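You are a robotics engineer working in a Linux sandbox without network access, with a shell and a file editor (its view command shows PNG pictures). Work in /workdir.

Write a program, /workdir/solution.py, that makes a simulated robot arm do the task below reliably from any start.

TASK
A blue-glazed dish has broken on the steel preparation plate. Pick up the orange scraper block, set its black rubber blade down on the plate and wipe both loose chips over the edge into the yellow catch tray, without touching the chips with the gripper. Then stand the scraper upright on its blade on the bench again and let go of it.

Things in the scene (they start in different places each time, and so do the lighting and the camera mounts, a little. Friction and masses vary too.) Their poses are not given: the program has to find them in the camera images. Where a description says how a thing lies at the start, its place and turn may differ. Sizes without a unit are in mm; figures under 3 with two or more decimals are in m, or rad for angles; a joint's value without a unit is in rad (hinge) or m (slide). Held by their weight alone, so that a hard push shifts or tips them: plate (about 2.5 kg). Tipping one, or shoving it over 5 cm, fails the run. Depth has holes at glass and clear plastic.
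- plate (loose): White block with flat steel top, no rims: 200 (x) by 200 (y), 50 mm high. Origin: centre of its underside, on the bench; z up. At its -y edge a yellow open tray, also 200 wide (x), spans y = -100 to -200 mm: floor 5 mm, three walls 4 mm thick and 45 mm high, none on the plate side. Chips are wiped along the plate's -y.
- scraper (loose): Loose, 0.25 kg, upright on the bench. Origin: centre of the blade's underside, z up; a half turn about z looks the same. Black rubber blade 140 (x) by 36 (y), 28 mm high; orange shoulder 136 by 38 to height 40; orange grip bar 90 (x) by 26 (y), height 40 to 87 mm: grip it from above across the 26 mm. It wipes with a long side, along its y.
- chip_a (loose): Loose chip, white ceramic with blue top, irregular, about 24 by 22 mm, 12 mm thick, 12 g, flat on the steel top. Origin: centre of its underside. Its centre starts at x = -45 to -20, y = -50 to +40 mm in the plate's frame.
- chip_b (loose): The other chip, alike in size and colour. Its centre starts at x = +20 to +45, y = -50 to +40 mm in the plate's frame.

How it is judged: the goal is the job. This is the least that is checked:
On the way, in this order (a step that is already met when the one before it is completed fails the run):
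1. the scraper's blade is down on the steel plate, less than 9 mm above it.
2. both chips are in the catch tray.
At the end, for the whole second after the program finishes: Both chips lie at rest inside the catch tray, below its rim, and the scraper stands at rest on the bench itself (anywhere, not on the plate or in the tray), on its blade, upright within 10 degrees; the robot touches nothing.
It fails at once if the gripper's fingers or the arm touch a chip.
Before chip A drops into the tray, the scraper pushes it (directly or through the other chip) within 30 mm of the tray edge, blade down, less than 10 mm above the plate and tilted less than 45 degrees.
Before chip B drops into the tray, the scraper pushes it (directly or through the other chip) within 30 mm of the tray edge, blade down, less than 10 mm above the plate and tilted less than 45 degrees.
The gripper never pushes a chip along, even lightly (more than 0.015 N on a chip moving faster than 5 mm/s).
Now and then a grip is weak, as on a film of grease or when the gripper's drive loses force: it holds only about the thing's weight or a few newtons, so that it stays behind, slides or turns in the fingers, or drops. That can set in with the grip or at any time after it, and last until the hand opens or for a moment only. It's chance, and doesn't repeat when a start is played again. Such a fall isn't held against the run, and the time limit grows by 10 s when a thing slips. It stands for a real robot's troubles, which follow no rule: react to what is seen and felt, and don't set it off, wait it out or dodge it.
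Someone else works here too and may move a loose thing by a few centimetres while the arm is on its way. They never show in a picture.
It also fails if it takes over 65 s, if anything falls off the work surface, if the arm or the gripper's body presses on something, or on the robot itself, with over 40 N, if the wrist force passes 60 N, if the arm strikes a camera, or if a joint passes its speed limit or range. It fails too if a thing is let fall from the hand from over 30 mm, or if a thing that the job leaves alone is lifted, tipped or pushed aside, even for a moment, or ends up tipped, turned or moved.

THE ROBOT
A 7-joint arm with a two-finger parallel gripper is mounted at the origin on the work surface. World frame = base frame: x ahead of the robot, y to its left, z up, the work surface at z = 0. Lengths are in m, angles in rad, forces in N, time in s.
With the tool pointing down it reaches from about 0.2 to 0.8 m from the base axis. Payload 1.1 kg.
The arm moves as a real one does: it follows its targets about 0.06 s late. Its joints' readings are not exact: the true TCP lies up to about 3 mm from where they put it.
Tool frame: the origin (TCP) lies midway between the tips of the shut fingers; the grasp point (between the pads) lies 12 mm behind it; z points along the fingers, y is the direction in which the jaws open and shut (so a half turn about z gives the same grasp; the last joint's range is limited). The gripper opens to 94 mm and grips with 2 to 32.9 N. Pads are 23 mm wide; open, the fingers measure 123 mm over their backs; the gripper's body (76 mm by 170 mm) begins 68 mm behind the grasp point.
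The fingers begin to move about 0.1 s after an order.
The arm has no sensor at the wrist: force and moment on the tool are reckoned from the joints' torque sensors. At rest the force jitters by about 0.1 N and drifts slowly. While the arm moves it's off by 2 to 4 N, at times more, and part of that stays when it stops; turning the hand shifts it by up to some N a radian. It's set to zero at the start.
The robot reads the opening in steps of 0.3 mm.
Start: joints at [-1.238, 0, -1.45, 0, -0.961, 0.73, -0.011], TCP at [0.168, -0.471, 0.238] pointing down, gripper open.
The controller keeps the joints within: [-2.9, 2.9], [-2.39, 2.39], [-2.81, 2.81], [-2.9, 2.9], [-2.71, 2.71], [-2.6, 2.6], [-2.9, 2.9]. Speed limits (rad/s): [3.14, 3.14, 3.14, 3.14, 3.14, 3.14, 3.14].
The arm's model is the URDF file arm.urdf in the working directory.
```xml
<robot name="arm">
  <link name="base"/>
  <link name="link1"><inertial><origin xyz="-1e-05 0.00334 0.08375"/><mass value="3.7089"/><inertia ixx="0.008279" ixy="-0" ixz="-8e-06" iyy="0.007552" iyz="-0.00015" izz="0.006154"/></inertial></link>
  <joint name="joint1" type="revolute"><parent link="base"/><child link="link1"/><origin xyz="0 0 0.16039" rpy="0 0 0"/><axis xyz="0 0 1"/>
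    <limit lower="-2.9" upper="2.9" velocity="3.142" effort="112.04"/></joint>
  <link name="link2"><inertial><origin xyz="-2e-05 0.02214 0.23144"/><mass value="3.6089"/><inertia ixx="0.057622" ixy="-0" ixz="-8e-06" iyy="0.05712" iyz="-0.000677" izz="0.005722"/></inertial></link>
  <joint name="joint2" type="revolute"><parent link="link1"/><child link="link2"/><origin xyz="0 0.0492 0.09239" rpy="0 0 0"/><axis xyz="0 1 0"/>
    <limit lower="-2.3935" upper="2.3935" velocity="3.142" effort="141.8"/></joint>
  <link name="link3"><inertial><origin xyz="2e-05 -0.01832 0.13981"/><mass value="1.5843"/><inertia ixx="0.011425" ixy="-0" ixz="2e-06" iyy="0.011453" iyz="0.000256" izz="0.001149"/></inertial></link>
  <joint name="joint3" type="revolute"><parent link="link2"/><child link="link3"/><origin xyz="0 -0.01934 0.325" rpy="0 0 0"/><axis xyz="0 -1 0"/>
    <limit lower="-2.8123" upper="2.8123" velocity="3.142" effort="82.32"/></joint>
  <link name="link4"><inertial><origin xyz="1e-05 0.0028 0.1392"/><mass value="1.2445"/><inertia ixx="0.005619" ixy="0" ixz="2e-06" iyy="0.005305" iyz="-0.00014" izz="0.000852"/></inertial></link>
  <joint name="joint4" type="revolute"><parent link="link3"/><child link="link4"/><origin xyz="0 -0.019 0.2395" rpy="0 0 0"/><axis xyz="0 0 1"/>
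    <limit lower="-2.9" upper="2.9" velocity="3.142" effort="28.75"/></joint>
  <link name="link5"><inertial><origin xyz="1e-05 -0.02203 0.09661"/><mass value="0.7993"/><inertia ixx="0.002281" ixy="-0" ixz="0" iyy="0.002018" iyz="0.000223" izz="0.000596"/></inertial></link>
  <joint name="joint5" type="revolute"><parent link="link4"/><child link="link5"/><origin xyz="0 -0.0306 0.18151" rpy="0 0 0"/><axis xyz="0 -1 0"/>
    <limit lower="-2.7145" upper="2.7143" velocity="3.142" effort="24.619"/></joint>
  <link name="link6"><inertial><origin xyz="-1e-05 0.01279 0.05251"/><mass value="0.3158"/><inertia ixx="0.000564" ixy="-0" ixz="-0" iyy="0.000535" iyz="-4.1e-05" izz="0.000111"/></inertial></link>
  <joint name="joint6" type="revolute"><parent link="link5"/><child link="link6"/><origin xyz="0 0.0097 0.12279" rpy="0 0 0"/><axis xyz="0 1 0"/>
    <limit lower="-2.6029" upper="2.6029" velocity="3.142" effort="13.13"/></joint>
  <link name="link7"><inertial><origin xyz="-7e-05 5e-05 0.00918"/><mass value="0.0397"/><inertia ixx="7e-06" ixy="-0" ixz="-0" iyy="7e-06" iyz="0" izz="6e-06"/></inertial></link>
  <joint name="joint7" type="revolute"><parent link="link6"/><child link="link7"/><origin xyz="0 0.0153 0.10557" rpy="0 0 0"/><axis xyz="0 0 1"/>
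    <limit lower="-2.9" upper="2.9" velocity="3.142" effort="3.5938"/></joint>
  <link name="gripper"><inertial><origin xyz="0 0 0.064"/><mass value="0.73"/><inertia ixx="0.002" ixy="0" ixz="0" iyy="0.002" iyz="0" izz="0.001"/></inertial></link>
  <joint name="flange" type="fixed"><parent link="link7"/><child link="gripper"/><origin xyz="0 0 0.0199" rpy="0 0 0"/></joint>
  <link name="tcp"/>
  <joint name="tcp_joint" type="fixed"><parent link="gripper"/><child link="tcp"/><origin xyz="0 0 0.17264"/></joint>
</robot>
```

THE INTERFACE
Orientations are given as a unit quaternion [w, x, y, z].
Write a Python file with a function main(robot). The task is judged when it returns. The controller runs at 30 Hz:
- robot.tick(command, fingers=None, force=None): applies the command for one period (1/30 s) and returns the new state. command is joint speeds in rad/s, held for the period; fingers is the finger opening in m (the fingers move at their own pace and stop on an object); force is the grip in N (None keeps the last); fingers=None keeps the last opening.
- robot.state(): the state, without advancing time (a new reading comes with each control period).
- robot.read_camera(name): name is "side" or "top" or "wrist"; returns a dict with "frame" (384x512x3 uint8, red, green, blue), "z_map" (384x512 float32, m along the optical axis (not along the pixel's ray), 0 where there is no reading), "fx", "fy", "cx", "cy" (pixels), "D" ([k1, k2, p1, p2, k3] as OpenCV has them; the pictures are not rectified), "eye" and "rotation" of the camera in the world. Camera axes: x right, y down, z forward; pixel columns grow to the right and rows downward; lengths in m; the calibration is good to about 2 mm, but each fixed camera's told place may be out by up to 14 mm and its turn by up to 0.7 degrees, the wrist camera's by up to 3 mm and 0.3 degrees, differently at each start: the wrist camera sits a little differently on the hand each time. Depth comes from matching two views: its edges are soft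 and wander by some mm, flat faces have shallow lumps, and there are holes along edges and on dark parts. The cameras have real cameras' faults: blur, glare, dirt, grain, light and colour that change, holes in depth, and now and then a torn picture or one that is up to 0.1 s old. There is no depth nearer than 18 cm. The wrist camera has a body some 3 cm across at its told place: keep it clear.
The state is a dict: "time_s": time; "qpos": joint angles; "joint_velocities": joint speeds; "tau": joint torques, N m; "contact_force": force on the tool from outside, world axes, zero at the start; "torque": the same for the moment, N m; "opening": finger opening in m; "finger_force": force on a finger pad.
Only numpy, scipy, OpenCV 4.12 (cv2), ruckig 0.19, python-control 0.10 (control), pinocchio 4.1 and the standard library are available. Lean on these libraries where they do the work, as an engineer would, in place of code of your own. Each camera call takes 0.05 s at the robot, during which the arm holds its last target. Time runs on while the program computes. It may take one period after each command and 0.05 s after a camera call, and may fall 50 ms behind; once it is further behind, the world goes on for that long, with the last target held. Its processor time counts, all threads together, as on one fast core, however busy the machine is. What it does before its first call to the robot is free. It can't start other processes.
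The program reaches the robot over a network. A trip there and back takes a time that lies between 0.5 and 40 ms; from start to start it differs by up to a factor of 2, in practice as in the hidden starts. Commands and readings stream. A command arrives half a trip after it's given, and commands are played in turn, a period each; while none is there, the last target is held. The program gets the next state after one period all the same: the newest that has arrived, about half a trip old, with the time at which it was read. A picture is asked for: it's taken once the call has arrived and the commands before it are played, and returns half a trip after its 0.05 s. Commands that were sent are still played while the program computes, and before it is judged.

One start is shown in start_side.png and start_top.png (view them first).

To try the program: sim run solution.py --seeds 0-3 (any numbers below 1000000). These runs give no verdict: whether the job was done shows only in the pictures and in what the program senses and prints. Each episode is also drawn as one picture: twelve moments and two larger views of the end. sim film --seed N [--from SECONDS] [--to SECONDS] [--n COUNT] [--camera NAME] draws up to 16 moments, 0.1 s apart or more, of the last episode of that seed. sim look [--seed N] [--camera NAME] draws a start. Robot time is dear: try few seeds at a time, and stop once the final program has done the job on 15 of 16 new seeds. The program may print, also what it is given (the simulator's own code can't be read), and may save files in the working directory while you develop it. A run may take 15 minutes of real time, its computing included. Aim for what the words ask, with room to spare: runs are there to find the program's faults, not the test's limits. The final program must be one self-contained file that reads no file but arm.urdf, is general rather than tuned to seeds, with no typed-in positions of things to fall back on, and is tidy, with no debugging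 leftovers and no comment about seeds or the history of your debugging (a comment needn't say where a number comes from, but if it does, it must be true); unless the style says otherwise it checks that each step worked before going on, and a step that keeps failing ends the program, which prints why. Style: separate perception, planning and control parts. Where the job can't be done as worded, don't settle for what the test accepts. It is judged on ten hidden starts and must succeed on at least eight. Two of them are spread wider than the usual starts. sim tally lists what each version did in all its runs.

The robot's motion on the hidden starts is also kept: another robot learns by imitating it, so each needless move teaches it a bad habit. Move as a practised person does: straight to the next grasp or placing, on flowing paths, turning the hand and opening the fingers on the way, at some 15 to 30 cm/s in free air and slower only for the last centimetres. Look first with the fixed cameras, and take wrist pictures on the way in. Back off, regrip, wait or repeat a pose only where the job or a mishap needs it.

View /workdir/start_side.png

View /workdir/start_top.png

```bash
cd /workdir; ls -la; sim --help; nproc; python3 -V
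```

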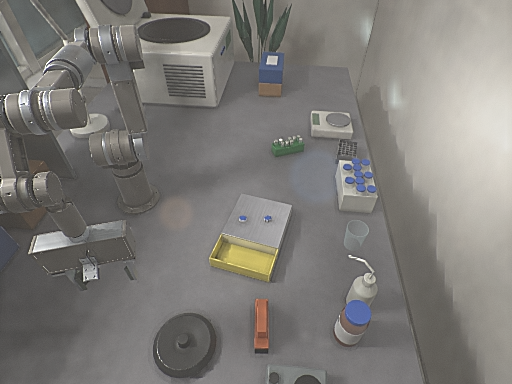

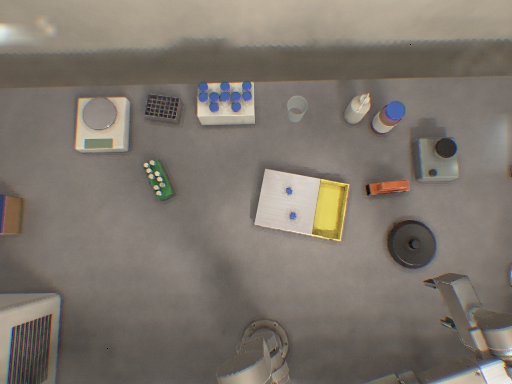

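```text
total 524
drwxr-xr-x  3 agent agent   4096 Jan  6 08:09 .
drwxr-xr-x 23 root  root    4096 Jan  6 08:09 ..
-rw-r--r--  1 agent agent   3451 Jan  1  1970 arm.urdf
drwxr-xr-x  2 agent agent   4096 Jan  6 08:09 pics
-rw-r--r--  1 agent agent 266870 Jan  1  1970 start_side.png
-rw-r--r--  1 agent agent 249620 Jan  1  1970 start_top.png
usage: sim [-h] {run,look,film,tally} ...

positional arguments:
  {run,look,film,tally}

options:
  -h, --help            show this help message and exit
4
Python 3.13.15
```

```bash
cd /workdir; for c in run look film tally; do sim $c --help; done; ls pics; cat arm.urdf | head -5; for s in 1 2 3; do sim look --seed $s; done
```

```text
usage: sim run [-h] [--seeds SEEDS] [--film] program

positional arguments:
  program

options:
  -h, --help     show this help message and exit
  --seeds SEEDS
  --film
usage: sim look [-h] [--seed SEED] [--camera CAMERA]

options:
  -h, --help       show this help message and exit
  --seed SEED
  --camera CAMERA
usage: sim film [-h] [--seed SEED] [--from START] [--to STOP] [--n N]
                [--camera CAMERA]

options:
  -h, --help       show this help message and exit
  --seed SEED
  --from START
  --to STOP
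  --n N
  --camera CAMERA
usage: sim tally [-h] [program]

positional arguments:
  program

options:
  -h, --help  show this help message and exit
<robot name="arm">
  <link name="base"/>
  <link name="link1"><inertial><origin xyz="-1e-05 0.00334 0.08375"/><mass value="3.7089"/><inertia ixx="0.008279" ixy="-0" ixz="-8e-06" iyy="0.007552" iyz="-0.00015" izz="0.006154"/></inertial></link>
  <joint name="joint1" type="revolute"><parent link="base"/><child link="link1"/><origin xyz="0 0 0.16039" rpy="0 0 0"/><axis xyz="0 0 1"/>
    <limit lower="-2.9" upper="2.9" velocity="3.142" effort="112.04"/></joint>
picture: /workdir/pics/look_1.png
picture: /workdir/pics/look_2.png
picture: /workdir/pics/look_3.png
```

```bash
cd /workdir; mkdir -p data; cat > grab.py <<'E'
import pickle, time, os, numpy as np
def main(robot):
    s=robot.state()
    d={n:robot.read_camera(n) for n in ("top","side","wrist")}
    d['state']=s
    k=len(os.listdir('data'))
    pickle.dump(d,open(f'data/g{k}_{int(time.time()*1000)%100000}.pkl','wb'))
    print(k,s)
    for n in ("top","side","wrist"):
        print(n,{k:v for k,v in d[n].items() if k not in('frame','z_map')})
E
time sim run grab.py --seeds 0-1; ls data pics
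```

View /workdir/pics/look_1.png

View /workdir/pics/look_2.png

```text
seed 0: ran (1.45 s)
  peaks (forces smoothed over 0.04 s; joint_speed as a share of its limit): {'wrist_N': 0.02, 'joint_speed': 0.0}
  printed:
    1 {'time_s': 0.0, 'qpos': array([-1.23851878e+00,  9.70369775e-04, -1.45148539e+00,  9.89686156e-05,
           -9.61322041e-01,  7.29556776e-01, -1.04642729e-02]), 'joint_velocities': array([-1.10687138e-03, -4.51858331e-04, -2.70661954e-04,  1.05728565e-04,
            1.25337145e-04,  1.74536775e-03,  1.70715563e-05]), 'tau': array([-1.67381387e-02, -1.57360825e+01,  2.05793128e+01, -4.42967092e-01,
            1.36087422e+00, -1.35870374e-02,  1.60215826e-02]), 'contact_force': array([0., 0., 0.]), 'torque': array([-0.00435884, -0.00281946, -0.00655639]), 'finger_force': 0.0, 'opening': 0.09405}
    top {'fx': 330.00533333333334, 'fy': 330.00533333333334, 'cx': 255.5, 'cy': 191.5, 'D': array([-0.,  0.,  0.,  0.,  0.]), 'eye': array([0.34759076, 0.01344657, 1.19435553]), 'rotation': array([ 0.04724317, -0.70090088,  0.71002073, -0.04875037])}
    side {'fx': 313.32, 'fy': 312.92800000000005, 'cx': 261.556, 'cy': 193.364, 'D': array([-0.05285,  0.06207,  0.00023,  0.00036, -0.02104]), 'eye': array([ 0.53702762, -0.80128354,  0.84993801]), 'rotation': array([-0.38954039,  0.92064482,  0.02402596, -0.00970366])}
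    wrist {'fx': 185.52830313014823, 'fy': 185.55993410214165, 'cx': 260.991136738056, 'cy': 192.44260296540364, 'D': array([0., 0., 0., 0., 0.]), 'eye': array([ 0.20553818, -0.53641846,  0.38968287]), 'rotation': array([-0.02366295, -0.16876023,  0.97572716,  0.13753746])}
seed 1: ran (1.45 s)
  peaks (forces smoothed over 0.04 s; joint_speed as a share of its limit): {'wrist_N': 0.02, 'joint_speed': 0.0}
  printed:
    0 {'time_s': 0.0, 'qpos': array([-1.23849571e+00,  9.91503999e-04, -1.45151755e+00,  7.60139785e-05,
           -9.61315527e-01,  7.29617773e-01, -1.05098545e-02]), 'joint_velocities': array([-0.0009729 , -0.00011163,  0.0014772 ,  0.00089827,  0.00024034,
            0.00104997,  0.00027954]), 'tau': array([-1.44009138e-02, -1.57186914e+01,  2.05876733e+01, -4.22264846e-01,
            1.37636606e+00, -6.90760854e-03,  1.57492836e-02]), 'contact_force': array([0., 0., 0.]), 'torque': array([ 0.00646991, -0.01480285,  0.00437957]), 'finger_force': 0.0, 'opening': 0.09405}
    top {'fx': 330.00533333333334, 'fy': 330.00533333333334, 'cx': 255.5, 'cy': 191.5, 'D': array([-0.,  0.,  0.,  0.,  0.]), 'eye': array([0.32019053, 0.02703899, 1.20906297]), 'rotation': array([ 0.05403894, -0.69801533,  0.71237513, -0.04874496])}
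    side {'fx': 313.32, 'fy': 312.92800000000005, 'cx': 261.556, 'cy': 193.364, 'D': array([-0.05285,  0.06207,  0.00023,  0.00036, -0.02104]), 'eye': array([ 0.5368175 , -0.78778623,  0.86531776]), 'rotation': array([-0.38191642,  0.92404714,  0.0065663 , -0.01528458])}
    wrist {'fx': 185.52830313014823, 'fy': 185.55993410214165, 'cx': 260.991136738056, 'cy': 192.44260296540364, 'D': array([0., 0., 0., 0., 0.]), 'eye': array([ 0.20553984, -0.53641785,  0.38968265]), 'rotation': array([-0.02366291, -0.16876025,  0.97572697,  0.13753883])}
2 run
data:
g0_71677.pkl
g1_72169.pkl

pics:
look_1.png
look_2.png
look_3.png

real	0m2.:00s
user	0m0.019s
sys	0m0.011s
```

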